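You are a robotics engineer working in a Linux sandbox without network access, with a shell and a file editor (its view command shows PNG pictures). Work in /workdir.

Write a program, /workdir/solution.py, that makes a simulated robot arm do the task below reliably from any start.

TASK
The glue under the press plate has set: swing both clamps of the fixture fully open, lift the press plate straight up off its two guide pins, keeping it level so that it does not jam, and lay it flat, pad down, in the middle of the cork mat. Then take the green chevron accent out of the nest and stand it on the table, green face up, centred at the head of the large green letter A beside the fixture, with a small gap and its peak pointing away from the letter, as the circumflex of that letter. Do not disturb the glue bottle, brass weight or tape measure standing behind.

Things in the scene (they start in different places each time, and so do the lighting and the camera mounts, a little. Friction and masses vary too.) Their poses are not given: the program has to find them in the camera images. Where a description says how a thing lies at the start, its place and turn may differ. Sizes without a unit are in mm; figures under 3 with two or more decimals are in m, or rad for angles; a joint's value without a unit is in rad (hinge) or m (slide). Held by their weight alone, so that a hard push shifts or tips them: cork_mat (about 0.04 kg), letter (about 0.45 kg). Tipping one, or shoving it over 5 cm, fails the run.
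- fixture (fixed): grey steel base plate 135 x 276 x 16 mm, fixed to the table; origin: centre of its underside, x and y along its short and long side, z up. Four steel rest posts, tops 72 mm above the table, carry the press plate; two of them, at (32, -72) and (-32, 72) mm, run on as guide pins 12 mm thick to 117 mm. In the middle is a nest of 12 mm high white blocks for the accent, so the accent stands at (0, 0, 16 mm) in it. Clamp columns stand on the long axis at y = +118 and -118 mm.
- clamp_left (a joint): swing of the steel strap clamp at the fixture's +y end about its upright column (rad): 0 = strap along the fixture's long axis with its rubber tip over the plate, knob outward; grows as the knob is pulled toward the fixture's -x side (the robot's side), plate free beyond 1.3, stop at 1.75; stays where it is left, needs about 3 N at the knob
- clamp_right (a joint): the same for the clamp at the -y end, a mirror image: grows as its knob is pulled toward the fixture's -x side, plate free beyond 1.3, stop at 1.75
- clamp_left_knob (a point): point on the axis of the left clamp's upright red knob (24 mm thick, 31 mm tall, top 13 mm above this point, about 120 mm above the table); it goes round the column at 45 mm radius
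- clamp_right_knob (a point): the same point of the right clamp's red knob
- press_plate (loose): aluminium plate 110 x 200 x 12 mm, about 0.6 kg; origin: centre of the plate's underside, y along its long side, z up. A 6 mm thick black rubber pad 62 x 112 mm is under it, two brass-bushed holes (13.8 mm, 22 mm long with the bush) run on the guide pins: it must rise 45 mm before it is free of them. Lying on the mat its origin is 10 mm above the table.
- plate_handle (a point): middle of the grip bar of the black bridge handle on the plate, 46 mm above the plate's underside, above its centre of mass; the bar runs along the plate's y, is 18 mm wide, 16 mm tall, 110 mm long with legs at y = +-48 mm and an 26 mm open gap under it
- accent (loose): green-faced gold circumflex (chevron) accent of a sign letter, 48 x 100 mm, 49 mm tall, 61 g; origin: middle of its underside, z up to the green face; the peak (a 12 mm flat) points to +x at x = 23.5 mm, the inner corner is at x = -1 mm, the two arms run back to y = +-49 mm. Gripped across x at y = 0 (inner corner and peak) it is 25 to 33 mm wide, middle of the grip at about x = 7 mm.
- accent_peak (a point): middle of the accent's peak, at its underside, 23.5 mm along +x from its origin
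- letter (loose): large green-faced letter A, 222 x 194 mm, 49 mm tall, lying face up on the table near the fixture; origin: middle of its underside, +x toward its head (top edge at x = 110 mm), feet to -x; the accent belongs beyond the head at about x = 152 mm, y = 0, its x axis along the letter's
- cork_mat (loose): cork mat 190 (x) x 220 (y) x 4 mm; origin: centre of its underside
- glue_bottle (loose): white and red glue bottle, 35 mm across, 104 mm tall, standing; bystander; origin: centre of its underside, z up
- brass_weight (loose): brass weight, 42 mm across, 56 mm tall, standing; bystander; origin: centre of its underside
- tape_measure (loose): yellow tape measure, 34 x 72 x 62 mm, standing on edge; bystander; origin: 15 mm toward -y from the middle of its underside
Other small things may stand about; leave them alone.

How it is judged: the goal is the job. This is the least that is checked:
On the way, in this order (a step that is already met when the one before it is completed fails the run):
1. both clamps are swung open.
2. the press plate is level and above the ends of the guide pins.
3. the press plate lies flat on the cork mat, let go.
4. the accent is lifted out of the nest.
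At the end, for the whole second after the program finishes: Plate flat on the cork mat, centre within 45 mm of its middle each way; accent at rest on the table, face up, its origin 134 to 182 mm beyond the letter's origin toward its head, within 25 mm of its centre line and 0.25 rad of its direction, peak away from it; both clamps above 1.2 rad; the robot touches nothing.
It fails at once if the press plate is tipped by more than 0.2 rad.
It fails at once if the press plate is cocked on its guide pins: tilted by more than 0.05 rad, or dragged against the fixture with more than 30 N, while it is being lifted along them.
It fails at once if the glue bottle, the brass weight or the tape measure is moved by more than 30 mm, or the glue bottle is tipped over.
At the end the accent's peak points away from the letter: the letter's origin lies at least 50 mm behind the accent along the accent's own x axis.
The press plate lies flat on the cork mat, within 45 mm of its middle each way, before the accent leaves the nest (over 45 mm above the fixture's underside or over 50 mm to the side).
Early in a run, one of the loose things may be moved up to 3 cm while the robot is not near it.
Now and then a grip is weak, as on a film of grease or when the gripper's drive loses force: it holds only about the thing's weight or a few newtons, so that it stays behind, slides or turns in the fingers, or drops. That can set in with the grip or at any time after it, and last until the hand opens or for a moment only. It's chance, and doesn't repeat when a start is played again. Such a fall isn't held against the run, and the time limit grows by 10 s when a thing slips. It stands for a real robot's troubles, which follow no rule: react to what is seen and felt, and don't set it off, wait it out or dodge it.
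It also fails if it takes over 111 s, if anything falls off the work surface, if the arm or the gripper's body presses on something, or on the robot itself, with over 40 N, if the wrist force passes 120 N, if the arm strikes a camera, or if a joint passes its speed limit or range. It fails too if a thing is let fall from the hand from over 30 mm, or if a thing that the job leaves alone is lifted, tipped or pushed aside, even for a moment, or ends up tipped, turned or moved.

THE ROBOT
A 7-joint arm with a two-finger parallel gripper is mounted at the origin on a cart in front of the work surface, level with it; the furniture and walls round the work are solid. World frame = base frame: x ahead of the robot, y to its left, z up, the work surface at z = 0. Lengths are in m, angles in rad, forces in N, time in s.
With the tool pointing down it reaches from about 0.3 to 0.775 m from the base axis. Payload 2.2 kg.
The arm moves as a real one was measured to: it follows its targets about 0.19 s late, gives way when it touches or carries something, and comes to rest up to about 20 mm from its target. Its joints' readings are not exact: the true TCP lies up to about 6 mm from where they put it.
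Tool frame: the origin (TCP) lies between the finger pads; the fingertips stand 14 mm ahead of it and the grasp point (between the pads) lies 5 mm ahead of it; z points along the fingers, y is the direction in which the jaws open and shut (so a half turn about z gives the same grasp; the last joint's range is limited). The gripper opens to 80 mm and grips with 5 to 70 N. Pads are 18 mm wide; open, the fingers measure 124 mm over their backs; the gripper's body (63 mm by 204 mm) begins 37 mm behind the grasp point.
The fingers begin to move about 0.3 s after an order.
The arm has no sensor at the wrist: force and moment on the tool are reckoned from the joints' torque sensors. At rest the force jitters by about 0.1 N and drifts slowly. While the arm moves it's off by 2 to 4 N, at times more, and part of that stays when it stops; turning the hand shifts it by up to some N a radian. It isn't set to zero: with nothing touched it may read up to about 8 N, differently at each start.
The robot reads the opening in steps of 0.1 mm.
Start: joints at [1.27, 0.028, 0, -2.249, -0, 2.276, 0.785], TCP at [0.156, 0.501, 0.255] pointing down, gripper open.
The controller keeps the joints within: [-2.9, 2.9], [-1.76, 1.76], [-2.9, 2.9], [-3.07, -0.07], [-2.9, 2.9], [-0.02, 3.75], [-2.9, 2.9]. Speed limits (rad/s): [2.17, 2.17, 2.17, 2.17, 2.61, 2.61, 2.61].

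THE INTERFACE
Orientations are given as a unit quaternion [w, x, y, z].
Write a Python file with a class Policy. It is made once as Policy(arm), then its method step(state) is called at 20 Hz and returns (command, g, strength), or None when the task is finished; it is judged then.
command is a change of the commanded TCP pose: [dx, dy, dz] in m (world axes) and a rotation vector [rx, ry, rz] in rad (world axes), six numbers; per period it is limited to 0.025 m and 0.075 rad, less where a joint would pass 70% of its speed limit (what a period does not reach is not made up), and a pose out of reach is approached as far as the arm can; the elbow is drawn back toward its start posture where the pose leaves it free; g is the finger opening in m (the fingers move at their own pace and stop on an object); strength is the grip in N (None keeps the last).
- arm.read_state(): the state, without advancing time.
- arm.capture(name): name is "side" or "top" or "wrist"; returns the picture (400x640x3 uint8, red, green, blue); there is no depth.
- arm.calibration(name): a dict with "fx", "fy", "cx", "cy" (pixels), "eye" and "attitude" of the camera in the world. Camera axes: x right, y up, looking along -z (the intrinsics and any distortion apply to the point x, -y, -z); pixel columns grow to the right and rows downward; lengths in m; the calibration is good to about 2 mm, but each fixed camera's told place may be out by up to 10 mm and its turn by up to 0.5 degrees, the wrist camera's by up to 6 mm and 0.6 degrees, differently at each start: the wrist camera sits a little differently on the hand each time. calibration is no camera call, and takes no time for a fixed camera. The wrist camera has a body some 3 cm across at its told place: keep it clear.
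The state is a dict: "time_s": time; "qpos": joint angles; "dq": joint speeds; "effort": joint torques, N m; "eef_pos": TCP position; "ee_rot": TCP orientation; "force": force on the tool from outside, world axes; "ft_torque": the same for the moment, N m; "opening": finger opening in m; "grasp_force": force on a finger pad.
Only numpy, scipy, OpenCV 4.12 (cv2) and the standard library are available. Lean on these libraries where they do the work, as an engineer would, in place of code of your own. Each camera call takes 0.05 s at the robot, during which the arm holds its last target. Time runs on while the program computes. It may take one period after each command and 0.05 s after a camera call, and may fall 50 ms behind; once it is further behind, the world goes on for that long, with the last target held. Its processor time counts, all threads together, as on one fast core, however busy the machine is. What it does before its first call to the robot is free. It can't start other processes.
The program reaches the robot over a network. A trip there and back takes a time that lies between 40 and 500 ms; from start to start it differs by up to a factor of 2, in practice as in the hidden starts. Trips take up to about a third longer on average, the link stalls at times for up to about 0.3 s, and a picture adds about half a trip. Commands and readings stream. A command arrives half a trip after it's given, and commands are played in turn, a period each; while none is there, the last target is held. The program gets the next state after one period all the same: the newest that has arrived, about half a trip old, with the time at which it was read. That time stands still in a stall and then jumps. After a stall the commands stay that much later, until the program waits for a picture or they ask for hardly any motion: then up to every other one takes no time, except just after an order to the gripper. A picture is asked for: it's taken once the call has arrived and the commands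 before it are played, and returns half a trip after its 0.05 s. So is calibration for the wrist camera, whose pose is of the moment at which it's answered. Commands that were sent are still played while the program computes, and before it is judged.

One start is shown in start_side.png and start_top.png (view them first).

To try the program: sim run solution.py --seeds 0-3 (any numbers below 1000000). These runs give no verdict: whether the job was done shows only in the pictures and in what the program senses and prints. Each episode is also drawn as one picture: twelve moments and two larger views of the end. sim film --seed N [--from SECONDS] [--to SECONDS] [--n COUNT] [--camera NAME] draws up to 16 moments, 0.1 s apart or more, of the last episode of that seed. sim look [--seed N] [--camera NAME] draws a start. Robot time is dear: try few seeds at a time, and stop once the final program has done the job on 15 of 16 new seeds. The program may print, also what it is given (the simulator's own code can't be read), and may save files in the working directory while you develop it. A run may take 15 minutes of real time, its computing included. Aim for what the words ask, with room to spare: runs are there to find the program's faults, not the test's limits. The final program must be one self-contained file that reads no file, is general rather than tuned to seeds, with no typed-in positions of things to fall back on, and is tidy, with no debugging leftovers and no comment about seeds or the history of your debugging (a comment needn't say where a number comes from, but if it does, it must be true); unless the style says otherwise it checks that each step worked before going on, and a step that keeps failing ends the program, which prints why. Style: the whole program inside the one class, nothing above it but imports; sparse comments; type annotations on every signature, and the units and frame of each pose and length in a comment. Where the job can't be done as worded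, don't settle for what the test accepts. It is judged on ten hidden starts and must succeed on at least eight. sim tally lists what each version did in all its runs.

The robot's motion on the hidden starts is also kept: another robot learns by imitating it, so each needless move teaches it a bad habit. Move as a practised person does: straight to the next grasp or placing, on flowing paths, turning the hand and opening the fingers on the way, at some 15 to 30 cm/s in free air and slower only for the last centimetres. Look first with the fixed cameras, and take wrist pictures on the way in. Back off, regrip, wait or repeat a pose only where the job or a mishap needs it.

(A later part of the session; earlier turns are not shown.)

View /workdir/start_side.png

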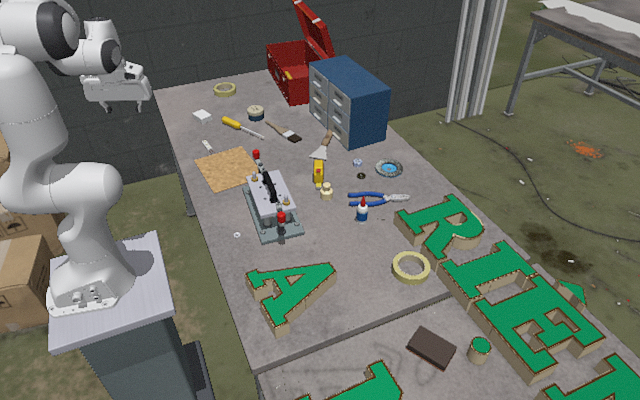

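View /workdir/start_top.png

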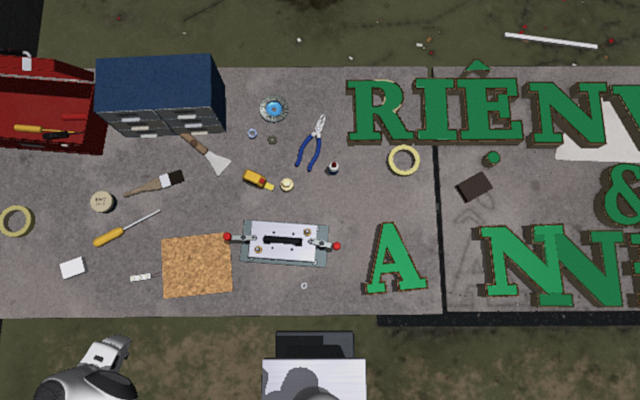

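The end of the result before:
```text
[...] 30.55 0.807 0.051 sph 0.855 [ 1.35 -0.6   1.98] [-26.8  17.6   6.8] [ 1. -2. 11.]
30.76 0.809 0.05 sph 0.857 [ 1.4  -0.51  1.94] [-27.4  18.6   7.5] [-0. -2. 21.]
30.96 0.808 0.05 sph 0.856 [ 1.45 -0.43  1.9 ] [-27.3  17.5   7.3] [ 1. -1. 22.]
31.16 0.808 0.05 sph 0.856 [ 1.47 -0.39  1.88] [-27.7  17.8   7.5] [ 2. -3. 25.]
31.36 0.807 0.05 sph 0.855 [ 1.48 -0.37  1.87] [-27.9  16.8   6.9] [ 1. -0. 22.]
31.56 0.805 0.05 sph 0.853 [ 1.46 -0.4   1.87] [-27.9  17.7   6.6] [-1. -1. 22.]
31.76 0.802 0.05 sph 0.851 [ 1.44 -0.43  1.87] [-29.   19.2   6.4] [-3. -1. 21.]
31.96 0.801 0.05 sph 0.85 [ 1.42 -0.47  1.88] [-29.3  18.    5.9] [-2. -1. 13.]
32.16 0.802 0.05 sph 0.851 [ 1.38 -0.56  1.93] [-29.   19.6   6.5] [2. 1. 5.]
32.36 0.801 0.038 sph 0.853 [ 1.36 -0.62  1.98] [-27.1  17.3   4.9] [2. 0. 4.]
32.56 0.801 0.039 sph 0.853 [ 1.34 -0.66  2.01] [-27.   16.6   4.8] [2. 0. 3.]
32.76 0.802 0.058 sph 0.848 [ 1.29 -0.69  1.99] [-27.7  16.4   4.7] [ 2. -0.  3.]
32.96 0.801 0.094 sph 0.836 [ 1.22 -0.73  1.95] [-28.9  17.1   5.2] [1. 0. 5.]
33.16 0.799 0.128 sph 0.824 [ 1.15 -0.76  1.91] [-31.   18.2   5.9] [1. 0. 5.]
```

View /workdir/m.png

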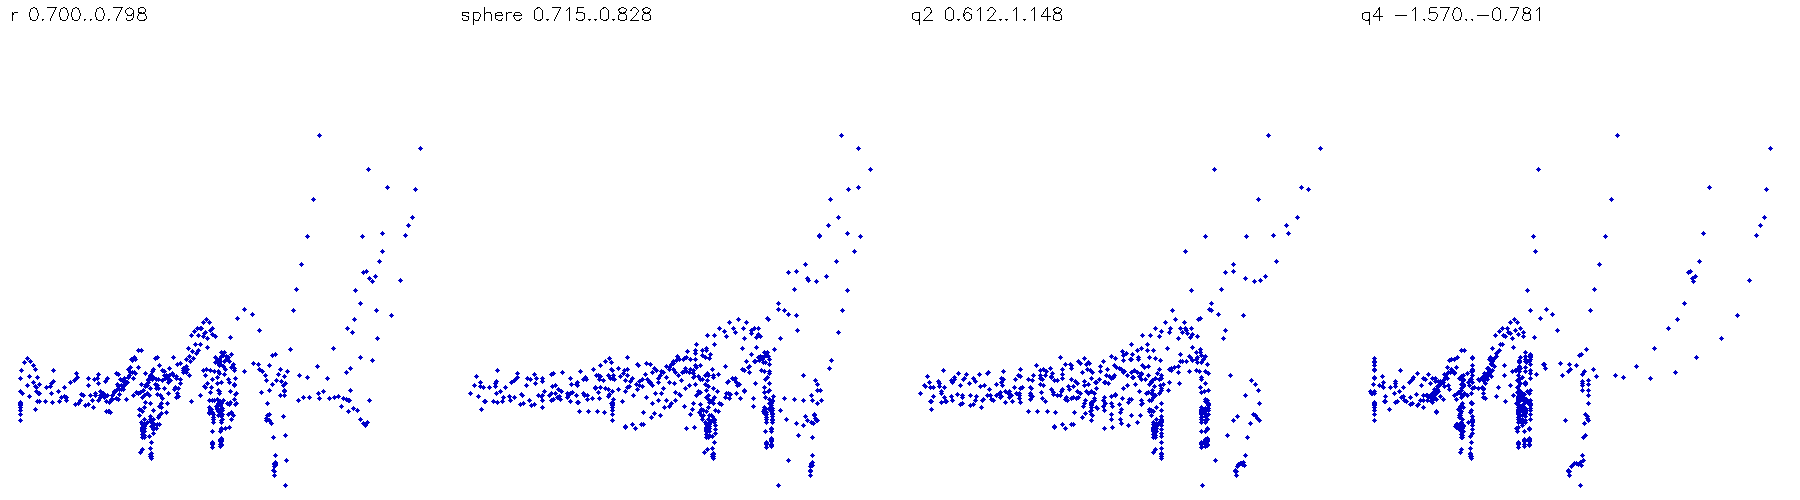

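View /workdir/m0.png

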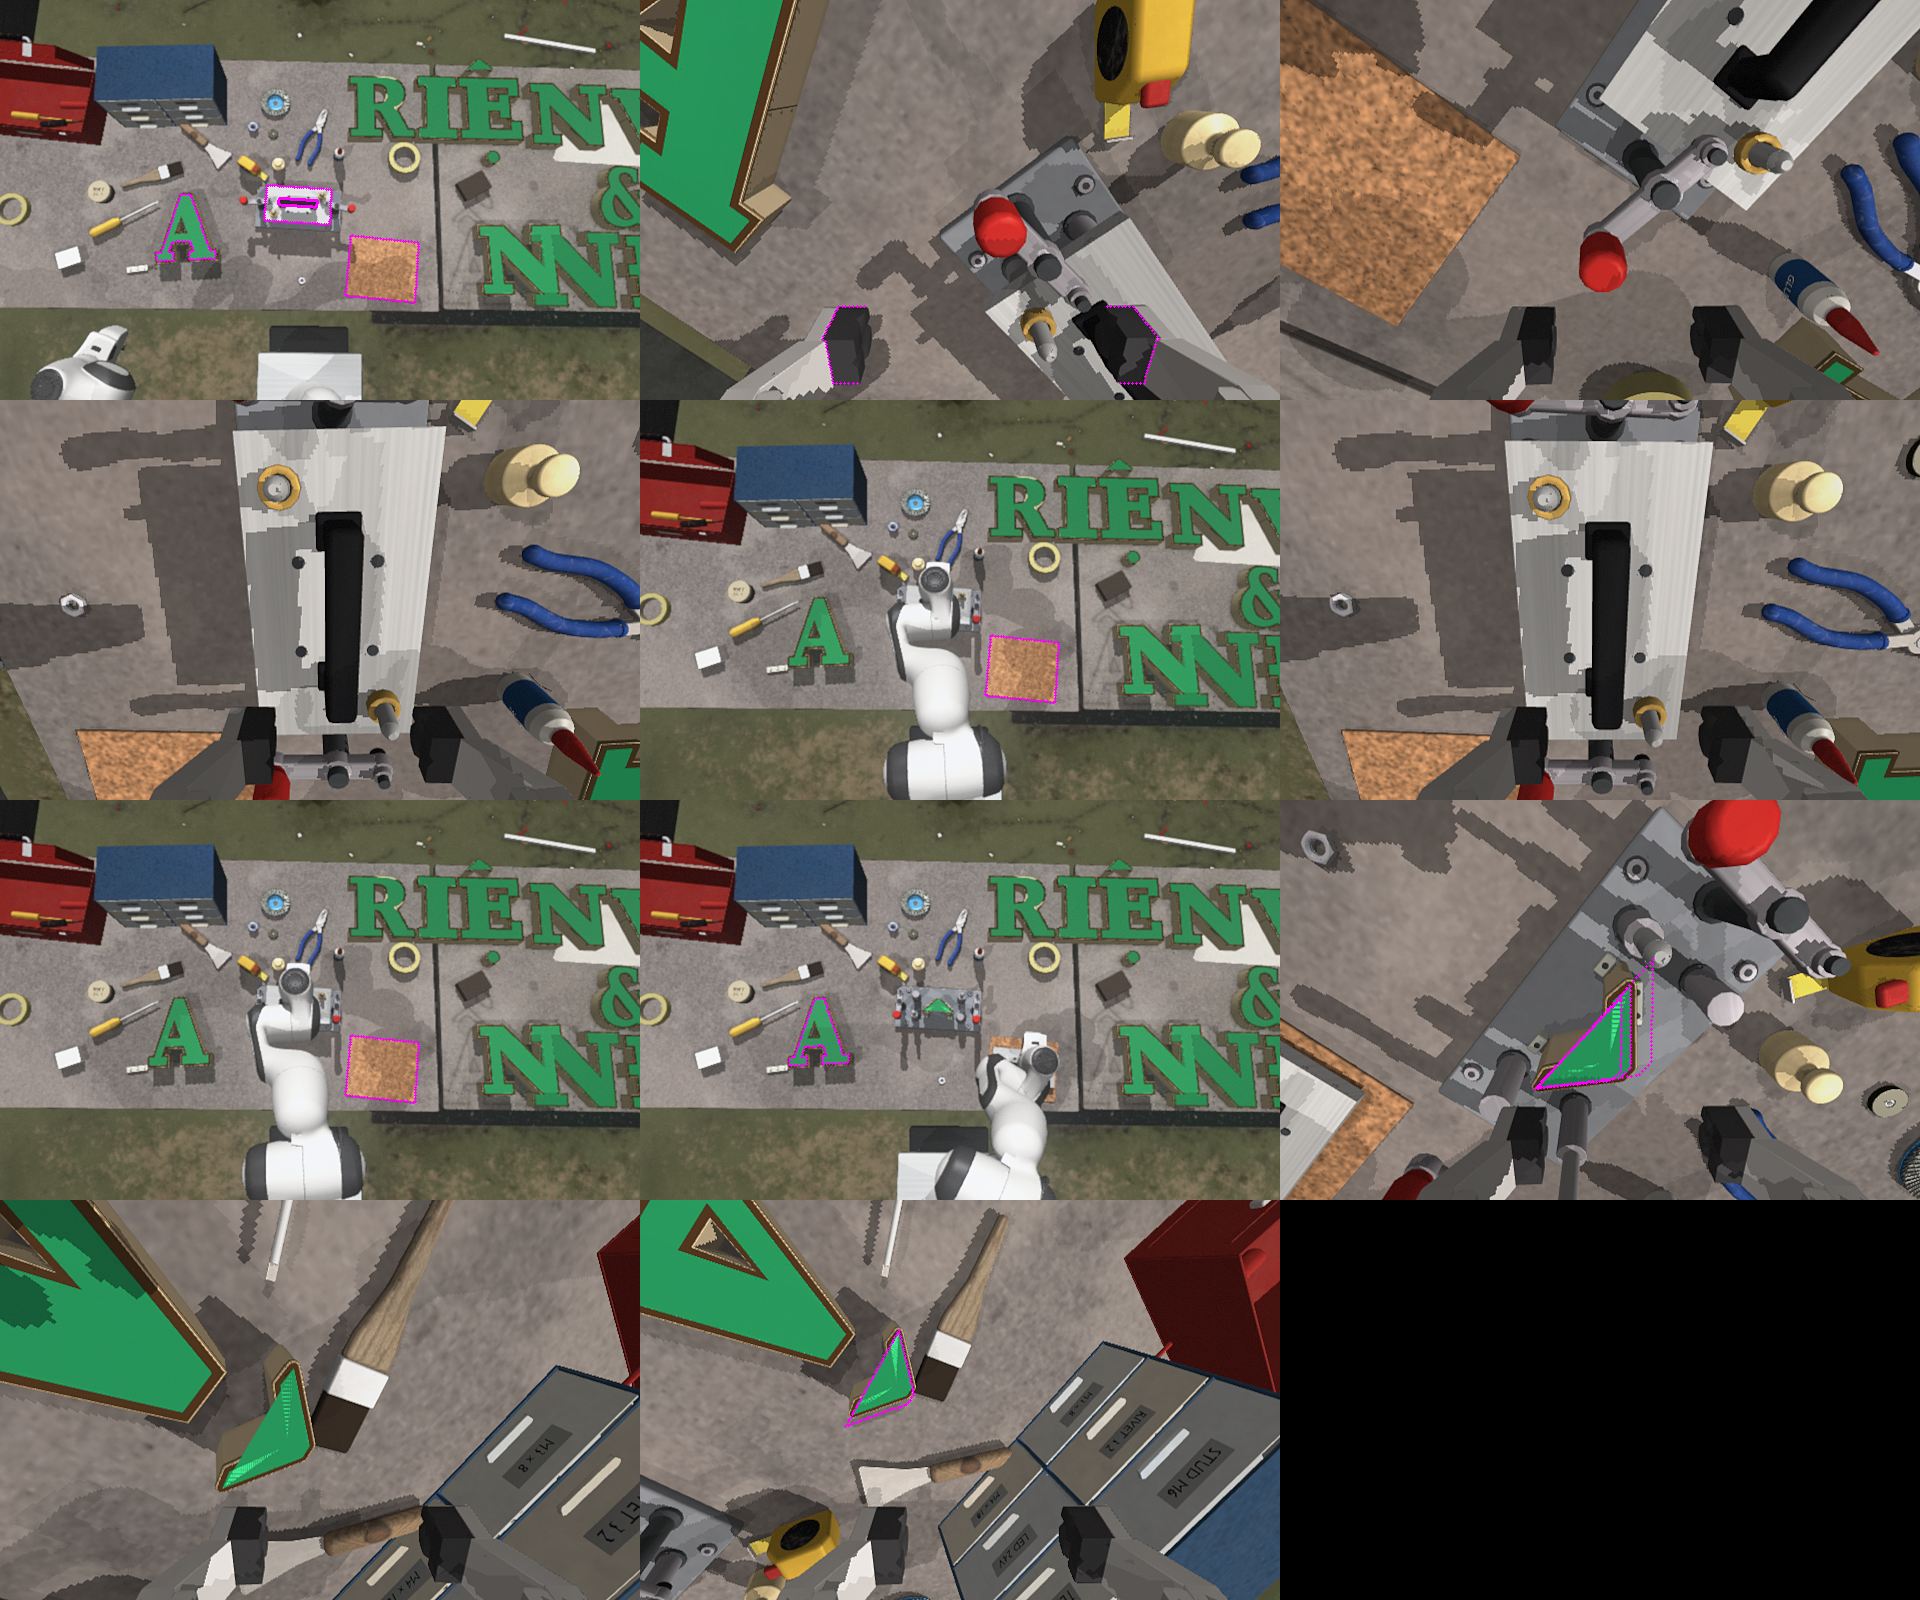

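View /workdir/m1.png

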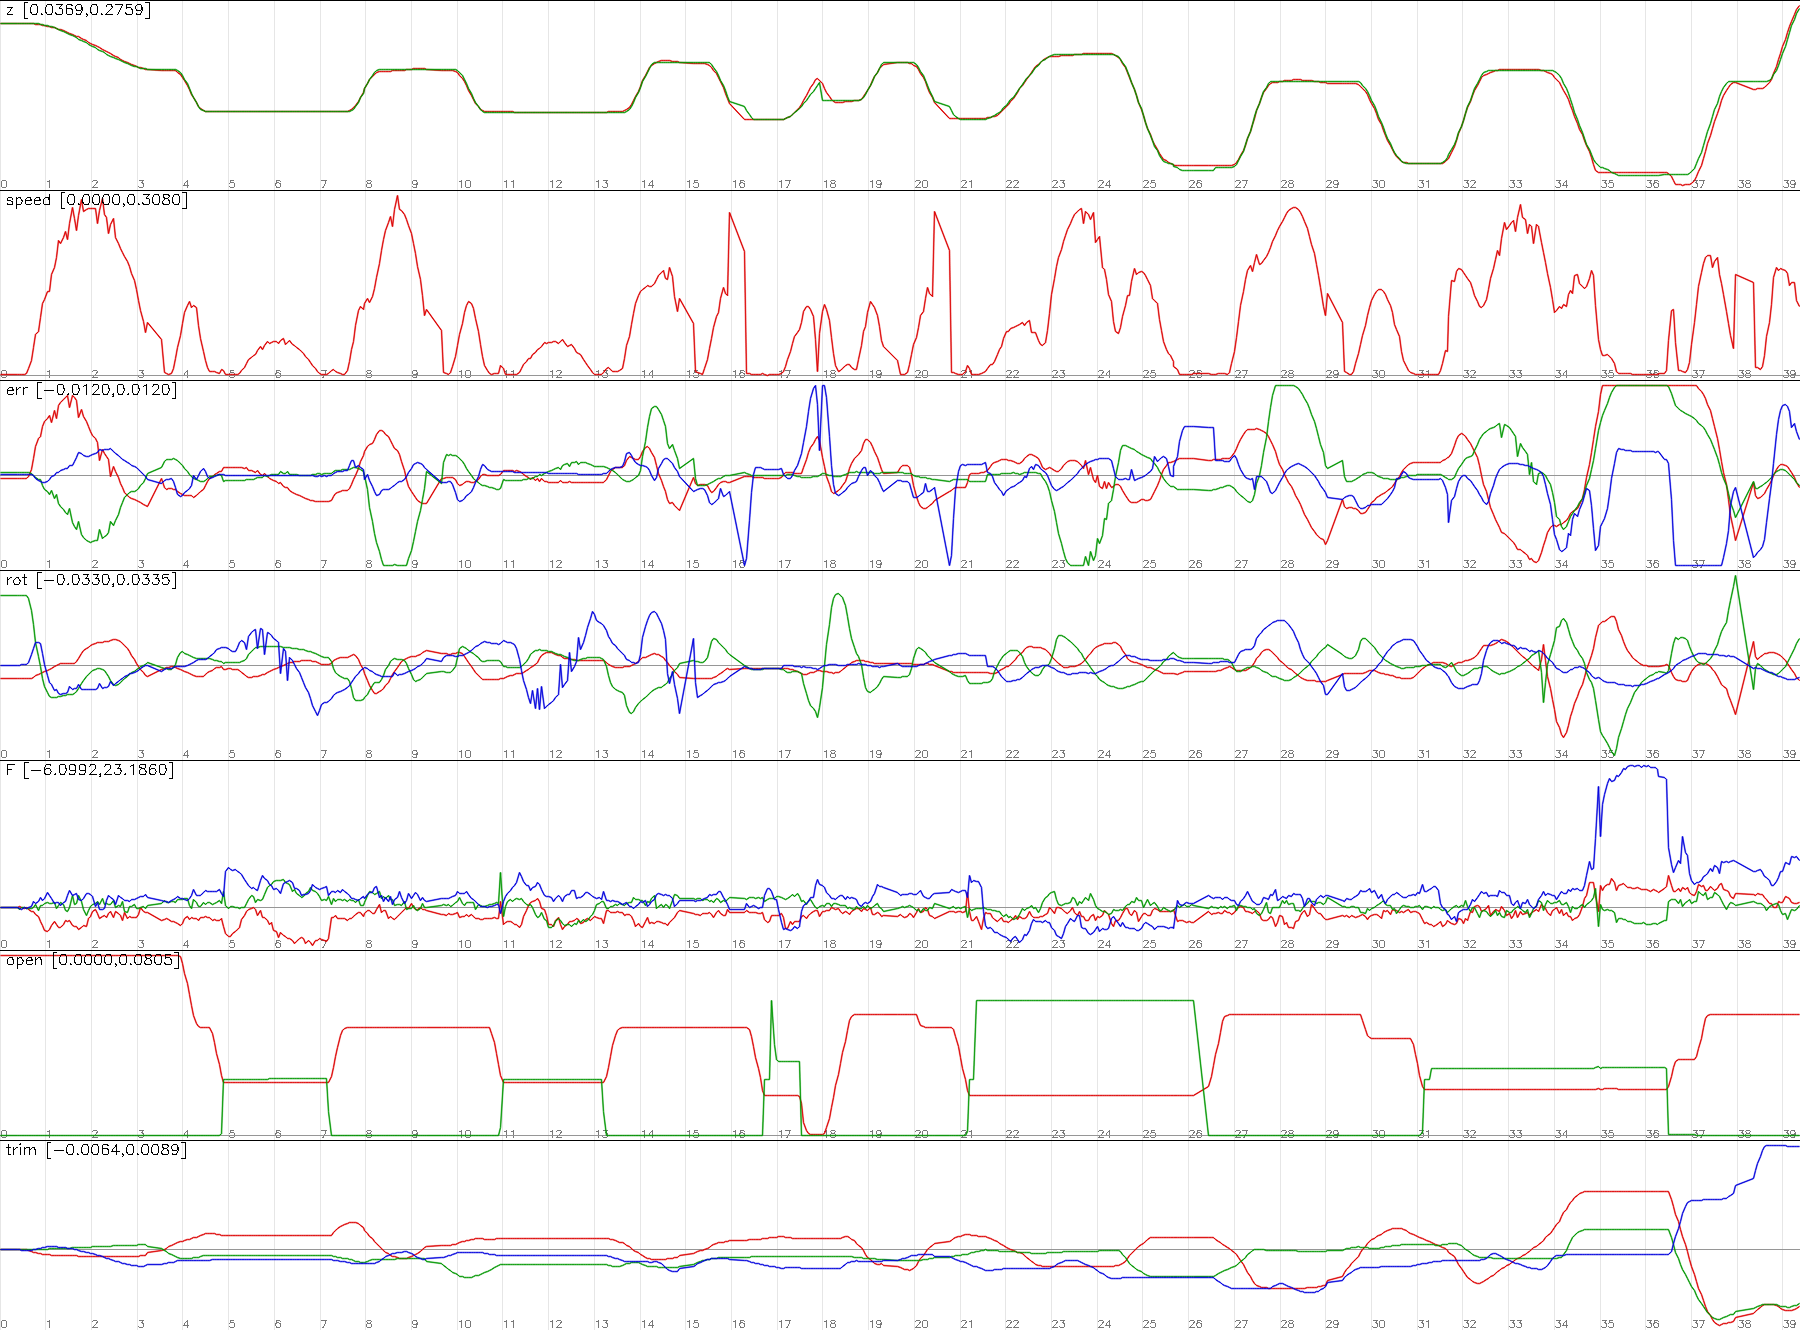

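```bash
cd /workdir && cat -n solution.py
```

```bash
cd /workdir && cat wrap.txt ed.py audit.py show.py; sim tally
```

```text
     1	import itertools
     2	from typing import Any, Callable, Generator, Iterator
     3	
     4	import cv2
     5	import numpy as np
     6	from scipy.optimize import least_squares
     7	from scipy.spatial import cKDTree
     8	from scipy.spatial.transform import Rotation
     9	
    10	
    11	class Policy:
    12	    """Opens the clamps, lays the press plate on the mat and sets the accent above the letter.
    13	
    14	    A pose is [x, y, z, yaw] in m and rad, in the world frame unless a comment says otherwise.
    15	    The hand points down, leaning out only at the edge of its reach; its yaw is the heading of the tool's x axis.
    16	    A camera is a dict: "eye" (m), "axes" (rotation matrix), "focal" and "centre" (pixels).
    17	    """
    18	
    19	    PERIOD = 0.05  # s
    20	    TRIES = 4
    21	    CAUGHT = "it caught on something"
    22	    PUSH_LIMIT = 20.0  # N
    23	
    24	    # Arm: modified DH rows (a m, d m, alpha rad) and a stiffness and friction model fitted to logged motion.
    25	    LINKS = [(0, 0.333, 0), (0, 0, -np.pi / 2), (0, 0.316, np.pi / 2), (0.0825, 0, np.pi / 2),
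    26	             (-0.0825, 0.384, -np.pi / 2), (0, 0, np.pi / 2), (0.088, 0, np.pi / 2)]
    27	    FLANGE, TCP = 0.107, 0.2056  # m along the last joint's axis
    28	    START = np.array([1.27, 0.028, 0, -2.249, 0, 2.276, 0.785])  # rad
    29	    JOINT_SPEED = np.array([2.17, 2.17, 2.17, 2.17, 2.61, 2.61, 2.61])  # rad/s
    30	    REACH = 0.755  # m from the base axis; further out an upright hand overloads the shoulder
    31	    JOINT_STIFFNESS = np.diag([40, 30, 50, 25, 35, 25, 10])  # N m/rad
    32	    FLANGE_STIFFNESS = np.diag([400, 400, 400, 15, 15, 15])  # N/m, N m/rad
    33	    FRICTION = np.array([1.4, 1.25, 1.15, 1.0, 0.9, 0.65, 0.5])  # N m
    34	    SAG = np.array([0, -2.3, 0, 0.8, 0, 0.07, 0])  # N m
    35	    # The true hand is turned this much from its reading, as measured with the wrist camera:
    36	    SKEW = np.array([0.023, 0.006, -0.04])  # rad, about the outward, sideways and upward axes
    37	    MASS = 5.0  # kg, as felt at the hand
    38	    TRIM_LIMIT = np.array([0.012, 0.012, 0.015, 0.04, 0.04, 0.04])  # m, rad, world axes
    39	
    40	    # Heights above the table, m.
    41	    KNOB_Z, KNOB_GRIP_Z = 0.12, 0.13
    42	    PLATE_Z, PLATE_CARRY_Z, PLATE_MAT_Z = 0.072, 0.158, 0.010
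    43	    NEST_Z, ACCENT_CARRY_Z, FACE_Z, MAT_Z = 0.016, 0.14, 0.049, 0.004
    44	    HOVER_Z = 0.19
    45	    BODY, ROOM = np.array([0.032, 0.102]), 0.012  # m: the gripper's half size along tool x and y; a safe gap
    46	    JAWS_READY = 0.048  # m, round a knob or the handle
    47	
    48	    COLUMN_Y, KNOB_RADIUS = 0.118, 0.045  # m, fixture frame
    49	    CLAMP_OPEN = 1.55  # rad: square to the plate; at the hard stop the knob overhangs the plate and traps it
    50	    BUSHES = np.array([[-0.032, 0.072, 0.016], [0.032, -0.072, 0.016]])  # m, plate frame
    51	    HANDLE_GRIP = np.array([0, 0, 0.0505, np.pi / 2])  # hand pose, plate frame
    52	    PLATE_WEIGHT = 5.9  # N
    53	    # Hand poses in the accent's frame, with the width held (m): across the peak, or across either arm.
    54	    ACCENT_GRIPS = [(np.array([0.007, 0, 0.049, np.pi / 2]), 0.031),
    55	                    (np.array([-0.0056, 0.0234, 0.049, np.pi / 2 + 0.69]), 0.02),
    56	                    (np.array([-0.0056, -0.0234, 0.049, np.pi / 2 - 0.69]), 0.02)]
    57	    ACCENT_RIM = np.array([[23.5, 6], [-17.5, 50], [-24.5, 31], [-24.5, -31], [-17.5, -50], [23.5, -6]]) / 1000  # m
    58	    # Accent poses in the letter's frame; the later ones serve if something is in the way.
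    59	    ACCENT_SITES = np.array([[0.152, 0, 0, 0], [0.144, 0, 0, 0], [0.143, 0.008, 0, 0], [0.143, -0.008, 0, 0],
    60	                             [0.141, 0.016, 0, 0], [0.141, -0.016, 0, 0]])
    61	
    62	    # Green faces, anticlockwise, m, each in its own thing's frame.
    63	    LETTER_FACE = np.array([[-102, 89], [-102, 37], [-77, 37], [-77, 54], [-46, 44], [-46, -13], [-77, -24],
    64	                            [-77, -10], [-102, -10], [-102, -89], [-77, -89], [-77, -73], [102, -13],
    65	                            [102, 16], [-77, 75], [-77, 89]]) / 1000
    66	    ACCENT_FACE = np.array([[19.5, -5], [19.5, 5], [-17.5, 46], [-17.5, -46]]) / 1000
    67	    # Rim of the +y finger pad as the wrist camera sees it, m, tool frame with y from the pad's face.
    68	    PAD_RIM = np.array([[8.3, 0, 14], [8.3, 9.4, 14], [8.4, 9.2, -0.9], [8.4, 8.2, -1], [-8.4, 7.9, -1.3],
    69	                        [-8.4, 0, -1.3]]) / 1000
    70	
    71	    def __init__(self, arm: Any) -> None:
    72	        cv2.setNumThreads(1)
    73	        self.grid = np.array(list(itertools.product(np.linspace(-1, 1, 7), repeat=3)), np.float32)
    74	        self.arm = arm
    75	        self.state = arm.read_state()
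    76	        self.pose = self.hand()  # where the hand should be
    77	        self.trail = [self.pose, self.pose]
    78	        self.lag = 8  # periods from a command until its effect is read
    79	        self.opening, self.strength = 0.08, 20.0  # m, N
    80	        self.load = np.zeros(3)  # N, world axes: the force expected on the hand
    81	        self.drag = np.zeros(7)  # -1..1: the side of its friction band each joint is on
    82	        self.trim = np.zeros(6)  # m, rad, world axes
    83	        self.trims = [self.trim]
    84	        self.trimmed = np.ones(6)  # the axes on which the trim may change
    85	        self.give = self.jacobian(self.START, self.TCP) @ (self.START - self.state["qpos"])  # m, rad, world axes
    86	        self.sent = (self.state["eef_pos"] + self.give[:3],
    87	                     Rotation.from_rotvec(self.give[3:]) * self.rotation(self.state["ee_rot"]))
    88	        self.give[3:5] += self.skew(self.pose).as_rotvec()[:2]
    89	        self.mount: dict = {}  # the wrist camera in the tool frame
    90	        self.mount_checked = False
    91	        self.caught = False  # whether the plate stuck in the fixture
    92	        self.shift = np.zeros(4)  # added to a pose from the top camera, gives the pose as the arm finds it
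    93	        self.fixture = self.mat = self.letter = self.plate = self.accent = np.zeros(4)
    94	        self.knobs: dict[int, np.ndarray] = {}  # m, by side
    95	        self.bottles: list[np.ndarray] = []  # m
    96	        self.clutter = np.zeros((0, 3))  # m, points of things near the letter's head
    97	        self.job = self.work()
    98	
    99	    def step(self, state: dict) -> tuple[np.ndarray, float, float] | None:
   100	        self.state = state
   101	        try:
   102	            next(self.job)
   103	        except StopIteration:
   104	            return None
   105	        except RuntimeError as reason:
   106	            print(f"Stopped: {reason}")
   107	            return None
   108	        return self.servo(), self.opening, self.strength
   109	
   110	    # ---- The job
   111	
   112	    def work(self) -> Iterator[None]:
   113	        self.survey()
   114	        yield from self.open_clamps(True)
   115	        yield from self.insist(self.move_plate, "laying the press plate on the mat")
   116	        yield from self.insist(self.move_accent, "setting the accent at the letter")
   117	        print("Done.")
   118	
   119	    def insist(self, action: Callable[[bool], Generator[None, None, str]], name: str) -> Iterator[None]:
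   120	        """Repeats an action, which returns what went wrong or an empty string."""
   121	        for attempt in range(self.TRIES):
   122	            trouble = yield from action(attempt == 0)
   123	            if not trouble:
   124	                return
   125	            print(f"{self.state['time_s']:.1f} s, {name}: {trouble}")
   126	        raise RuntimeError(f"{name} failed {self.TRIES} times")
   127	
   128	    def open_clamps(self, untouched: bool) -> Iterator[None]:
   129	        for side, name in ((1, "left"), (-1, "right")):
   130	            yield from self.insist(lambda first: self.open_clamp(side, first and untouched), f"opening the {name} clamp")
   131	
   132	    def open_clamp(self, side: int, first: bool) -> Generator[None, None, str]:
   133	        column = self.compose(self.fixture, np.array([0, side * self.COLUMN_Y, 0, 0]))
   134	
   135	        def grip_at(angle: float) -> np.ndarray:
   136	            # The jaws stand askew to the strap, so that they clear both the column and the guide pin.
   137	            swung = column + self.shift + [0, 0, self.KNOB_GRIP_Z, side * angle]
   138	            return self.compose(swung, np.array([0, side * self.KNOB_RADIUS, 0, np.pi / 2 - side * np.pi / 4]))
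   139	
   140	        def angle_of(point: np.ndarray) -> float:
   141	            x, y = self.relative(column, np.r_[point[:3] - self.shift[:3], 0])[:2]
   142	            return float(np.arctan2(-x, side * y))
   143	
   144	        angle = angle_of(self.knobs[side] + self.shift[:3])
   145	        if self.mount_checked:
   146	            self.opening = self.JAWS_READY
   147	        yield from self.travel(self.at_height(grip_at(angle), self.HOVER_Z))
   148	        image, camera = yield from self.look()
   149	        knob = self.find_knob(image, camera, grip_at(angle)[:3])
   150	        if knob is None:
   151	            return "the knob is not in sight"
   152	        bush = self.place(self.at_height(self.fixture, self.PLATE_Z), self.BUSHES[0] * [side, side, 1])
   153	        height = bush[2] + knob[2] - self.KNOB_Z
   154	        shifts = [self.unproject(camera, ring, height) - bush for ring in self.find_rings(image, camera, height)]
   155	        shifts = [shift for shift in shifts if np.linalg.norm(shift) < 0.04
   156	                  and abs(np.linalg.norm((knob - shift - column[:3])[:2]) - self.KNOB_RADIUS) < 0.003]
   157	        if shifts or first:
   158	            self.shift[:3] = shifts[0] if shifts else knob - np.r_[self.knobs[side][:2], self.KNOB_Z]
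   159	        angle = angle_of(knob)
   160	        self.knobs[side] = knob - self.shift[:3]
   161	        if abs(angle - self.CLAMP_OPEN) < 0.1:
   162	            return ""
   163	
   164	        held = yield from self.grasp(grip_at(angle), self.JAWS_READY, 0.024, 25.0)
   165	        if held:
   166	            self.trimmed = np.array([0, 0, 0, 1, 1, 0])
   167	            for now in angle + (self.CLAMP_OPEN - angle) * self.ease(abs(self.CLAMP_OPEN - angle) / 0.9 + 0.1):
   168	                self.pose = grip_at(now)
   169	                heading = self.fixture[3] + side * now
   170	                self.load = np.copysign(3.0, self.CLAMP_OPEN - angle) * np.array([np.cos(heading), np.sin(heading), 0])
   171	                yield
   172	            yield from self.wait(0.1)
   173	        held = (yield from self.release(self.JAWS_READY)) > 0.021 and held
   174	        reached = angle_of(self.hand())
   175	        self.knobs[side] = self.at_height(self.hand(), knob[2])[:3] - self.shift[:3]
   176	        return "" if held and abs(reached - self.CLAMP_OPEN) < 0.1 else "the knob did not come along"
   177	
   178	    def move_plate(self, first: bool) -> Generator[None, None, str]:
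   179	        on_pins = self.at_height(self.fixture, self.PLATE_Z)
   180	        if first:
   181	            self.plate = on_pins + self.shift
   182	        elif self.caught:
   183	            yield from self.open_clamps(False)
   184	        plate = yield from self.approach(self.plate, lambda pose: self.compose(pose, self.HANDLE_GRIP),
   185	                                         self.HOVER_Z + 0.01, self.find_plate)
   186	        if plate is None:
   187	            raise RuntimeError("the press plate is not in sight")
   188	        self.plate = plate
   189	        if first:
   190	            self.shift = plate - on_pins
   191	        if self.is_near(plate, self.plate_goal(), 0.02, 0.3) and plate[2] < self.plate_goal()[2] + 0.006:
   192	            return ""
   193	
   194	        if not (yield from self.grasp(self.compose(plate, self.HANDLE_GRIP), self.JAWS_READY, 0.018, 60.0,
   195	                                      self.review_mat)):
   196	            yield from self.release(self.JAWS_READY)
   197	            return "no firm grip on the handle"
   198	        self.pose = self.hand()
   199	        grip = self.relative(plate, self.pose)
   200	        self.load = np.array([0, 0, -self.PLATE_WEIGHT])
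   201	        goal = self.compose(self.plate_goal(), grip)
   202	        trouble = yield from self.carry(goal, self.PLATE_CARRY_Z + grip[2], 0.055, 0.2)
   203	        self.caught = trouble == self.CAUGHT and self.is_near(self.hand(), plate + self.HANDLE_GRIP, 0.015, 0.1)
   204	        yield from self.release(0.054, None if trouble else self.review_letter)
   205	        self.plate = self.at_height(self.hand() - [0, 0, 0, grip[3]], min(plate[2], self.hand()[2] - grip[2]))
   206	        return trouble
   207	
   208	    def plate_goal(self) -> np.ndarray:
   209	        return self.at_height(self.mat, self.PLATE_MAT_Z) + self.shift
   210	
   211	    def move_accent(self, first: bool) -> Generator[None, None, str]:
   212	        if first:
   213	            self.accent = self.at_height(self.fixture, self.NEST_Z) + self.shift
   214	        else:
   215	            self.opening = 0.054
   216	        rim = self.edges(self.ACCENT_RIM, 0)[:, 0]
   217	        site = max(self.ACCENT_SITES, key=lambda site: self.gaps(self.compose(self.letter, site), rim).mean())
   218	        goal = self.compose(self.letter, site) + self.shift
   219	        accent = yield from self.approach(self.accent, lambda pose: self.plan_accent(pose, goal)[0],
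   220	                                          self.HOVER_Z - 0.015, self.find_accent)
   221	        if accent is None:
   222	            raise RuntimeError("the accent is not in sight with its green face up")
   223	        self.accent = accent
   224	        if self.is_near(accent, goal, 0.01, 0.1):
   225	            return ""
   226	
   227	        pick, place, width = self.plan_accent(accent, goal)
   228	        if not (yield from self.grasp(pick, width + 0.023, width, 30.0)):
   229	            yield from self.release(width + 0.023)
   230	            return "no firm grip on the accent"
   231	        trouble = yield from self.carry(place, self.ACCENT_CARRY_Z + pick[2] - accent[2], 0.12, 0.3)
   232	        yield from self.release(width + 0.014)
   233	        self.accent = self.at_height(self.compose(self.hand(), self.relative(pick, accent)), goal[2])
   234	        if trouble:
   235	            return trouble
   236	
   237	        yield from self.glide([(self.at_height(self.pose, 0.15), 0.15)])
   238	        image, camera = yield from self.look()
   239	        accent = self.find_accent(image, camera, goal)
   240	        letter, quality = self.align(camera, self.green(image), self.edges(self.LETTER_FACE, self.FACE_Z),
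   241	                                     self.letter + self.shift, [0.02, 0.02, 0, 0.1])
< truncated lines 242-520 >
...TE_Z + 0.012),
   521	                                self.edges(self.box(0.02, 0.114)[::-1], self.PLATE_Z + 0.048)])
   522	        field, best = self.brightness(image), 0.4
   523	        for left, right in itertools.permutations(spots, 2):
   524	            span = left - right
   525	            if span[1] > 0 and 0.29 < np.linalg.norm(span) < 0.34:
   526	                guess = np.r_[(left + right)[:2] / 2, 0, np.arctan2(-span[0], span[1])]
   527	                pose, quality = self.align(camera, field, edges, guess, [0.016, 0.008, 0, 0.06])
   528	                if quality > best:
   529	                    best, self.fixture, self.knobs = quality, pose, {1: left, -1: right}
   530	        if not self.knobs:
   531	            raise RuntimeError("the fixture is not in sight")
   532	
   533	    def find_bystanders(self, image: np.ndarray, camera: dict) -> None:
   534	        """Finds what lies beyond the letter's head, and the bottle by its red nozzle."""
   535	        orange = self.orange(image)
   536	        patch = np.mgrid[0.126:0.23:0.002, -0.09:0.09:0.002, 0:1].reshape(3, -1).T
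   537	        points = self.place(self.at_height(self.letter, 0), patch)
   538	        columns, rows = self.pixels_of(camera, points)
   539	        light = self.brightness(image)[rows, columns]
   540	        self.clutter = points[(orange[rows, columns] > np.median(orange[rows, columns]) + 0.7)
   541	                              | (light > np.percentile(light, 70) + 1)]
   542	
   543	        yellow = cv2.dilate(orange, np.ones((9, 9), np.uint8))  # the tape measure has a red button
   544	        bottles = []
   545	        for blob in self.blobs(self.red(image), 3):
   546	            column, row = pixel = self.centroid(blob)
   547	            nozzle = self.unproject(camera, pixel, 0.09)
   548	            x, y = self.relative(self.fixture, np.r_[nozzle, 0])[:2]
   549	            if 0.05 < x < 0.35 and abs(y) < 0.3 and yellow[int(row), int(column)] < 2.1:
   550	                bottles.append(nozzle)
   551	        self.bottles = bottles or self.bottles
   552	
   553	    def find_mat(self, image: np.ndarray, camera: dict) -> np.ndarray | None:
   554	        field = self.orange(image)
   555	        found, best = None, 0.5
   556	        for blob in self.blobs(field - np.median(field), 1500):
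   557	            corners = cv2.boxPoints(cv2.minAreaRect(self.unproject(camera, blob, self.MAT_Z)[:, :2].astype(np.float32)))
   558	            side = min(corners[1] - corners[0], corners[2] - corners[1], key=np.linalg.norm)
   559	            guess = np.r_[corners.mean(axis=0), 0, np.arctan(side[1] / (side[0] or 1e-9))]
   560	            if self.in_reach(guess):
   561	                pose, quality = self.align(camera, field, self.edges(self.box(0.19, 0.22), self.MAT_Z),
   562	                                           guess, [0.02, 0.02, 0, 0.15])
   563	                if quality > best:
   564	                    found, best = pose, quality
   565	        return found
   566	
   567	    def find_face(self, image: np.ndarray, camera: dict, face: np.ndarray, bases: list[float]) -> np.ndarray | None:
   568	        """The pose, at any yaw, of the thing with that green face, standing at one of those heights (m)."""
   569	        field, edges = self.green(image), self.edges(face, self.FACE_Z)
   570	        area, middle = cv2.contourArea(face.astype(np.float32)), self.centroid(face)
   571	        found, best = None, 0.6
   572	        for blob, base in itertools.product(self.blobs(field, 200), bases):
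   573	            rim = self.unproject(camera, blob, base + self.FACE_Z)[:, :2]
   574	            centre = self.centroid(rim)
   575	            if not (0.65 < cv2.contourArea(rim.astype(np.float32)) / area < 1.3 and self.in_reach(centre)):
   576	                continue
   577	            yaws = np.linspace(-np.pi, np.pi, 48, endpoint=False)
   578	            guesses = [self.compose(np.r_[centre, base, yaw], np.r_[-middle, 0, 0]) for yaw in yaws]
   579	            tree = cKDTree(rim)
   580	            guess = min(guesses, key=lambda pose: tree.query(self.place(pose, edges[::3, 0])[:, :2])[0].mean())
   581	            pose, quality = self.align(camera, field, edges, guess, [0.008, 0.008, 0, 0.12])
   582	            if quality > best:
   583	                found, best = pose, quality
   584	        return found
   585	
   586	    def find_accent(self, image: np.ndarray, camera: dict, near: np.ndarray) -> np.ndarray | None:
   587	        """The accent standing on the table, in the fixture or on the letter."""
   588	        heights = self.shift[2] + np.array([0, self.NEST_Z, self.FACE_Z])
   589	        return self.find_face(image, camera, self.ACCENT_FACE, list(heights))
   590	
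   591	    def find_knob(self, image: np.ndarray, camera: dict, near: np.ndarray) -> np.ndarray | None:
   592	        """The middle (m) of the red knob nearest to a point, from its outline's place and size."""
   593	        turn = np.linspace(0, 2 * np.pi, 24, endpoint=False)
   594	        shape = np.vstack([np.c_[radius * np.cos(turn), radius * np.sin(turn), np.full(24, z)]
   595	                           for radius, z in ((0.0117, -0.0115), (0.0117, 0.0085), (0.0095, 0.0115))])
   596	
   597	        def signature(pixels: np.ndarray) -> np.ndarray:
   598	            hull = cv2.convexHull(pixels.astype(np.float32))[:, 0]
   599	            return np.r_[self.centroid(hull), np.sqrt(cv2.contourArea(hull))]
   600	
   601	        found, best = None, 0.08
   602	        for blob in self.blobs(self.red(image), 500):
   603	            seen = signature(blob) + [0, 0, 0.8]
   604	            guess = self.unproject(camera, seen[:2], self.KNOB_Z)
   605	            knob = least_squares(lambda point: signature(self.project(camera, shape + point + guess - 1)) - seen,
   606	                                 np.ones(3), diff_step=5e-4, max_nfev=5).x + guess - 1
   607	            distance = np.linalg.norm(knob[:2] - near[:2])
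   608	            if abs(knob[2] - self.KNOB_Z) < 0.02 and distance < best:
   609	                found, best = knob, distance
   610	        return found
   611	
   612	    def find_rings(self, image: np.ndarray, camera: dict, height: float) -> list[np.ndarray]:
   613	        """Centres (pixels) of brass patches that would be a bush's size at about that height (m)."""
   614	        field, rings = self.orange(image), []
   615	        for blob in self.blobs(field - np.median(field[::8, ::8]), 60):
   616	            hull = cv2.convexHull(blob)[:, 0]
   617	            rim = self.unproject(camera, hull, height)[:, :2].astype(np.float32)
   618	            if 0.012 < np.sqrt(cv2.contourArea(rim)) < 0.028 and 2 * cv2.minEnclosingCircle(rim)[1] < 0.038:
   619	                rings.append(self.centroid(hull))
   620	        return rings
   621	
   622	    def find_plate(self, image: np.ndarray, camera: dict, near: np.ndarray) -> np.ndarray | None:
   623	        """The plate's pose from its two brass bushes, with the dark handle between them."""
   624	        rings = self.find_rings(image, camera, near[2] + self.BUSHES[0, 2])
   625	        expected = self.project(camera, self.place(near, self.BUSHES))
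   626	        for pair in sorted(itertools.permutations(rings, 2), key=lambda pair: np.linalg.norm(pair - expected))[:3]:
   627	            pose = least_squares(lambda pose: (self.project(camera, self.place(pose, self.BUSHES)) - pair).ravel(),
   628	                                 near, max_nfev=10).x
   629	            across = self.place(pose, np.array([[0, 0, 0.054], [0.04, 0, 0.012], [-0.04, 0, 0.012]]))
   630	            columns, rows = self.pixels_of(camera, across)
   631	            handle, *deck = image[rows, columns].mean(axis=1)
   632	            if -0.01 < pose[2] < 0.14 and handle < 0.6 * min(deck):
   633	                return pose
   634	        return None
   635	
   636	    def align(self, camera: dict, field: np.ndarray, edges: np.ndarray, pose: np.ndarray,
   637	              span: list[float]) -> tuple[np.ndarray, float]:
   638	        """Searches within a span (m, rad; three axes) for the pose at which the field falls across the edges.
   639	
   640	        Returns the pose and the share of the visible edges that the picture bears out.
   641	        """
   642	        spans = np.diag(span)[np.nonzero(span)]
   643	        for _ in range(4):
   644	            ends = self.project(camera, self.place(pose, edges))
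   645	            along = ends[:, 1] - ends[:, 0]
   646	            inward = along[:, ::-1] * [1, -1] / np.linalg.norm(along, axis=1, keepdims=True)
   647	            slopes = np.array([self.project(camera, self.place(pose + move, edges[:, 0])) - ends[:, 0]
   648	                               for move in spans])
   649	            moves = np.einsum("gk,kni->gni", self.grid, slopes.astype(np.float32))
   650	            margin = max(1.0, np.abs(slopes).max() / 5) * inward
   651	            inside, outside = (cv2.remap(field, moves + np.float32(ends[:, 0] + side * margin), None,
   652	                                         cv2.INTER_LINEAR, borderValue=np.nan) for side in (1, -1))
   653	            support = np.tanh(np.maximum(inside - outside, 0))
   654	            best = np.argmax(np.nansum(support, axis=1))
   655	            pose, spans = pose + self.grid[best] @ spans, spans / 3
   656	        return pose, float(np.nansum(support[best]) / max(np.isfinite(support[best]).sum(), len(edges) / 4))
   657	
   658	    def camera(self, name: str) -> dict:
   659	        told = self.arm.calibration(name)
   660	        return {"eye": np.array(told["eye"]), "axes": self.rotation(told["attitude"]).as_matrix(),
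   661	                "focal": np.array([told["fx"], -told["fy"]]), "centre": np.array([told["cx"], told["cy"]])}
   662	
   663	    # Colour fields: about 0 on the table and above 1 on the colour, in light and in shadow.
   664	
   665	    @staticmethod
   666	    def brightness(image: np.ndarray) -> np.ndarray:
   667	        return np.log(cv2.cvtColor(image, cv2.COLOR_RGB2GRAY).astype(np.float32) + 8) / 0.3
   668	
   669	    @staticmethod
   670	    def red(image: np.ndarray) -> np.ndarray:
   671	        r, g, b = cv2.split(image.astype(np.float32))
   672	        return (r - g - 2 * np.abs(g - b)) / (r + g + 20) / 0.15
   673	
   674	    @staticmethod
   675	    def green(image: np.ndarray) -> np.ndarray:
   676	        r, g, b = cv2.split(image.astype(np.float32))
   677	        return (g - np.maximum(r, b / 2)) / (r + g + 10) / 0.2
   678	
   679	    @staticmethod
   680	    def orange(image: np.ndarray) -> np.ndarray:
   681	        r, g, b = cv2.split(image.astype(np.float32))
   682	        return (np.minimum(r, 1.6 * g) - b) / (r + b + 10) / 0.14
   683	
   684	    @staticmethod
   685	    def blobs(field: np.ndarray, least: float) -> list[np.ndarray]:
   686	        """Outlines (pixels) of the patches where the field is above 1 that cover at least that many pixels."""
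   687	        outlines, _ = cv2.findContours((field > 1).astype(np.uint8), cv2.RETR_EXTERNAL, cv2.CHAIN_APPROX_NONE)
   688	        return [outline[:, 0] for outline in outlines if cv2.contourArea(outline) >= least]
   689	
   690	    # ---- Geometry
   691	
   692	    @staticmethod
   693	    def project(camera: dict, points: np.ndarray) -> np.ndarray:
   694	        local = (points - camera["eye"]) @ camera["axes"]
   695	        return camera["centre"] - camera["focal"] * local[..., :2] / local[..., 2:]
   696	
   697	    def pixels_of(self, camera: dict, points: np.ndarray) -> np.ndarray:
   698	        """Columns and rows, kept within the picture, of points (m)."""
   699	        return np.clip(np.rint(self.project(camera, points)), 0, [639, 399]).astype(int).T
   700	
   701	    @staticmethod
   702	    def unproject(camera: dict, pixels: np.ndarray, height: float) -> np.ndarray:
   703	        flat = (pixels - camera["centre"]) / camera["focal"]
   704	        rays = flat @ camera["axes"][:, :2].T - camera["axes"][:, 2]
   705	        return camera["eye"] + rays * (height - camera["eye"][2]) / rays[..., 2:]
   706	
   707	    @staticmethod
   708	    def centroid(outline: np.ndarray) -> np.ndarray:
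   709	        moments = cv2.moments(outline.astype(np.float32))
   710	        return np.array([moments["m10"], moments["m01"]]) / moments["m00"]
   711	
   712	    @staticmethod
   713	    def box(x: float, y: float) -> np.ndarray:
   714	        return np.array([[x, -y], [x, y], [-x, y], [-x, -y]]) / 2
   715	
   716	    @staticmethod
   717	    def dashes(line: np.ndarray, count: int = 40) -> np.ndarray:
   718	        """Evenly spaced short pieces (pairs of points, m) along a line."""
   719	        run = np.r_[0, np.cumsum(np.linalg.norm(np.diff(line, axis=0), axis=1))]
   720	        marks = (np.arange(count)[:, None] + [0.5, 0.51]) * run[-1] / count
   721	        return np.stack([np.interp(marks, run, values) for values in line.T], axis=-1)
   722	
   723	    def edges(self, outline: np.ndarray, height: float) -> np.ndarray:
   724	        return self.dashes(np.c_[np.vstack([outline, outline[0]]), np.full(len(outline) + 1, height)], 90)
   725	
   726	    @staticmethod
   727	    def place(pose: np.ndarray, points: np.ndarray) -> np.ndarray:
   728	        c, s = np.cos(pose[3]), np.sin(pose[3])
   729	        return points @ np.array([[c, s, 0], [-s, c, 0], [0, 0, 1]]) + pose[:3]
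   730	
   731	    def compose(self, frame: np.ndarray, local: np.ndarray) -> np.ndarray:
   732	        return np.r_[self.place(frame, local[:3]), frame[3] + local[3]]
   733	
   734	    def relative(self, frame: np.ndarray, pose: np.ndarray) -> np.ndarray:
   735	        return self.compose(np.array([0, 0, 0, -frame[3]]), np.r_[pose[:3] - frame[:3], pose[3]])
   736	
   737	    @staticmethod
   738	    def at_height(pose: np.ndarray, height: float) -> np.ndarray:
   739	        return np.array([pose[0], pose[1], height, pose[3]])
   740	
   741	    def is_near(self, pose: np.ndarray, other: np.ndarray, distance: float, angle: float) -> bool:
   742	        """Whether two poses agree in plan, to that distance (m) and angle (rad)."""
   743	        return np.linalg.norm(pose[:2] - other[:2]) < distance and abs(self.wrap(pose[3] - other[3])) < angle
   744	
   745	    @staticmethod
   746	    def wrap(angle: float) -> float:
   747	        return (angle + np.pi) % (2 * np.pi) - np.pi
   748	
   749	    @staticmethod
   750	    def in_reach(point: np.ndarray) -> bool:
   751	        return point[0] > 0 and 0.25 < np.hypot(point[0], point[1]) < 0.8
   752	
   753	    @staticmethod
   754	    def twist(change: np.ndarray) -> np.ndarray:
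   755	        return np.r_[change[:3], 0, 0, change[3]]
   756	
   757	    @staticmethod
   758	    def rotation(quaternion: np.ndarray) -> Rotation:
   759	        return Rotation.from_quat(quaternion, scalar_first=True)
```

```text


import pickle, time as _t
_Base = Policy
class _Arm:
    def __init__(s, arm): s.arm=arm; s.pics=[]
    def read_state(s): return s.arm.read_state()
    def calibration(s,n): return s.arm.calibration(n)
    def capture(s,n):
        im=s.arm.capture(n); s.pics.append((n,im,s.arm.read_state(),s.arm.calibration(n) if n!='wrist' else None)); return im
class Policy(_Base):
    def __init__(s, arm):
        s.log=[]; s.calls=[]; super().__init__(_Arm(arm))
    def align(s,cam,f,e,p,sp):
        r=super().align(cam,f,e,p,sp); s.calls.append((len(s.arm.pics)-1,dict(cam),e,*r)); return r
    def step(s,st):
        try: r=super().step(st)
        except Exception:
            import traceback; traceback.print_exc(); r=None
        if r is None:
            fn='/workdir/d/r_%d.pkl'%int(_t.time()*10)
            print(fn,'lag',s.lag,'shift',s.shift.round(4),'mount',s.mount['eye'].round(4))
            pickle.dump(dict(log=s.log,pics=s.arm.pics,calls=s.calls,mount=s.mount,lag=s.lag,v={k:getattr(s,k) for k in('fixture','mat','letter','plate','accent','shift')}),open(fn,'wb'))
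        else: s.log.append((st,s.pose.copy(),r,s.trim.copy()))
        return r
s=open('solution.py').read()
def rep(a,b):
    global s
    assert s.count(a)==1,a
    s=s.replace(a,b)
def between(a,b,new):
    global s
    i=s.index(a);j=s.index(b,i);s=s[:i]+new+s[j:]
def save(): open('solution.py','w').write(s); open('dev.py','w').write(s+open('wrap.txt').read())
from tv import *
import sys
for f in sorted(glob.glob('d/r_*'))[-int(sys.argv[1]):]:
    D=pickle.load(open(f,'rb'));L=D['log'];v=D['v'];P=Policy(Fake(L[0][0]));G=lambda k:np.array([l[0][k] for l in L])
    tops=[p for p in D['pics'] if p[0]=='top'];P.arm.c['top']=tops[-1][3];cam=P.camera('top');ang=[]
    for b in P.blobs(P.red(tops[-1][1]),18):
        x,y=P.relative(v['fixture'],np.r_[P.unproject(cam,P.centroid(b),.126),0])[:2]
        if abs(x+.045)<.02 and .09<abs(y)<.15: ang.append((int(np.sign(y)),round(float(np.arctan2(-x,abs(y)-.118)),2)))
    gf=G('grasp_force');on=np.flatnonzero(np.diff((gf>8).astype(int))==1)+1;Pz=G('eef_pos');F=G('force');o=[]
    for i in on:o.append((round(L[i][0]['time_s'],1),round(G('opening')[min(i+3,len(L)-1)]*1000,1),round(float(np.linalg.norm(Pz[min(i+2,len(L)-1)]-Pz[i-5])*1000),1)))
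    i=np.flatnonzero(gf>45)
    if len(i):
        i=i[0];j=i+np.argmax(Pz[i:,2]>Pz[i,2]+.05);T=np.array([(P.skew(l[0]['eef_pos'])*q(l[0]['ee_rot'])).as_matrix() for l in L[i:j+1]])
        lift=f'tilt {np.hypot(T[:,0,2],T[:,1,2]).max():.3f} xy {np.linalg.norm(Pz[i:j+1,:2]-Pz[i,:2],axis=1).max()*1000:.1f} Fxy {np.linalg.norm(F[i:j+1,:2]-F[i-8,:2],axis=1).max():.1f} Fz {(F[i:j+1,2]-F[i-8,2]).min():.1f}'
    else: lift=''
    last=[c for c in D['calls'] if c[0]==len(D['pics'])-1];fin_=''
    if len(last)>1:
        a=max(last[:-1],key=lambda c:c[4]);fin_=f'accent {(P.relative(last[-1][3],a[3])*1000).round()} q {a[4]:.2f} {last[-1][4]:.2f}'
    print(f[-15:],ang,[tuple(map(float,k)) for k in o],'\n    ',lift,fin_,'tau2',G('effort')[:,1].min().round(),'r',np.hypot(*v['accent'][:2]).round(3),'minq',[round(max(c[4] for c in D['calls'] if c[0]==k),2) for k in sorted({c[0] for c in D['calls']})])
from lib import *
from tv import draw,Policy
import sys
f=sys.argv[1] if len(sys.argv)>1 else sorted(glob.glob('d/r_*'))[-1]
D=pickle.load(open(f,'rb'));L=D['log'];t=np.array([l[0]['time_s'] for l in L]);i=np.arange(len(L))
ref=np.array([l[1] for l in L]);d=np.array([np.interp(i-D['lag'],i,ref[:,k]) for k in range(4)]).T
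G=lambda k:np.array([l[0][k] for l in L])
er=np.array([(Policy.__new__(Policy).skew(l[0]['eef_pos'])*q(l[0]['ee_rot'])*Policy.__new__(Policy).pointing_down(w).inv()).as_rotvec() for l,w in zip(L,d)])
plot([('z',t,[G('eef_pos')[:,2],d[:,2]]),('speed',t,[np.linalg.norm(np.gradient(G('eef_pos'),axis=0),axis=1)*20]),('err',t,list(np.clip(G('eef_pos')-d[:,:3],-.012,.012).T)),('rot',t,list(np.clip(er,-.04,.04).T)),('F',t,list((G('force')-G('force')[0]).T)),('open',t,[G('opening'),G('grasp_force')/1000]),('trim',t,list(np.array([l[3][:3] for l in L]).T))],'m.png',H=190)
P=Policy.__new__(Policy);ims=[p[1][:,:,::-1].copy() for p in D['pics']]
for k,cam,e,pose,ql in D['calls']: draw(ims[k],P,cam,e,pose);print(k,pose,round(ql,2))
while len(ims)%3:ims.append(ims[0]*0)
cv2.imwrite('m0.png',np.vstack([np.hstack(ims[k:k+3]) for k in range(0,len(ims),3)]));print(D['v'])
version 1, probe0.py: 1 runs, on seeds 0; peak wrist force 0 N, highest fall 0 mm, largest shift of a thing to be left alone 0 mm
version 2, probe1.py: 2 runs, on seeds 1-2; peak wrist force 2 N, highest fall 0 mm, largest shift of a thing to be left alone 0 mm
version 3, dev.py: 1 runs, on seeds 3; peak wrist force 13 N, highest fall 0 mm, largest shift of a thing to be left alone 0 mm
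version 4, dev.py: 1 runs, on seeds 8; peak wrist force 15 N, highest fall 0 mm, largest shift of a thing to be left alone 0 mm
version 5, dev_stop.py: 1 runs, on seeds 5; peak wrist force 29 N, highest fall 9 mm, largest shift of a thing to be left alone 0 mm
version 6, dev.py: 4 runs, on seeds 0-3; peak wrist force 11 N, highest fall 0 mm, largest shift of a thing to be left alone 0 mm
version 7, dev.py: 4 runs, on seeds 15,18,20,50; peak wrist force 24 N, highest fall 17 mm, largest shift of a thing to be left alone 0 mm
version 8, dev.py: 4 runs, on seeds 15,18,25,39; peak wrist force 29 N, highest fall 0 mm, largest shift of a thing to be left alone 0 mm
version 9, dev.py: 2 runs, on seeds 25,39; peak wrist force 24 N, highest fall 0 mm, largest shift of a thing to be left alone 0 mm
The program as it stands hasn't run.
```

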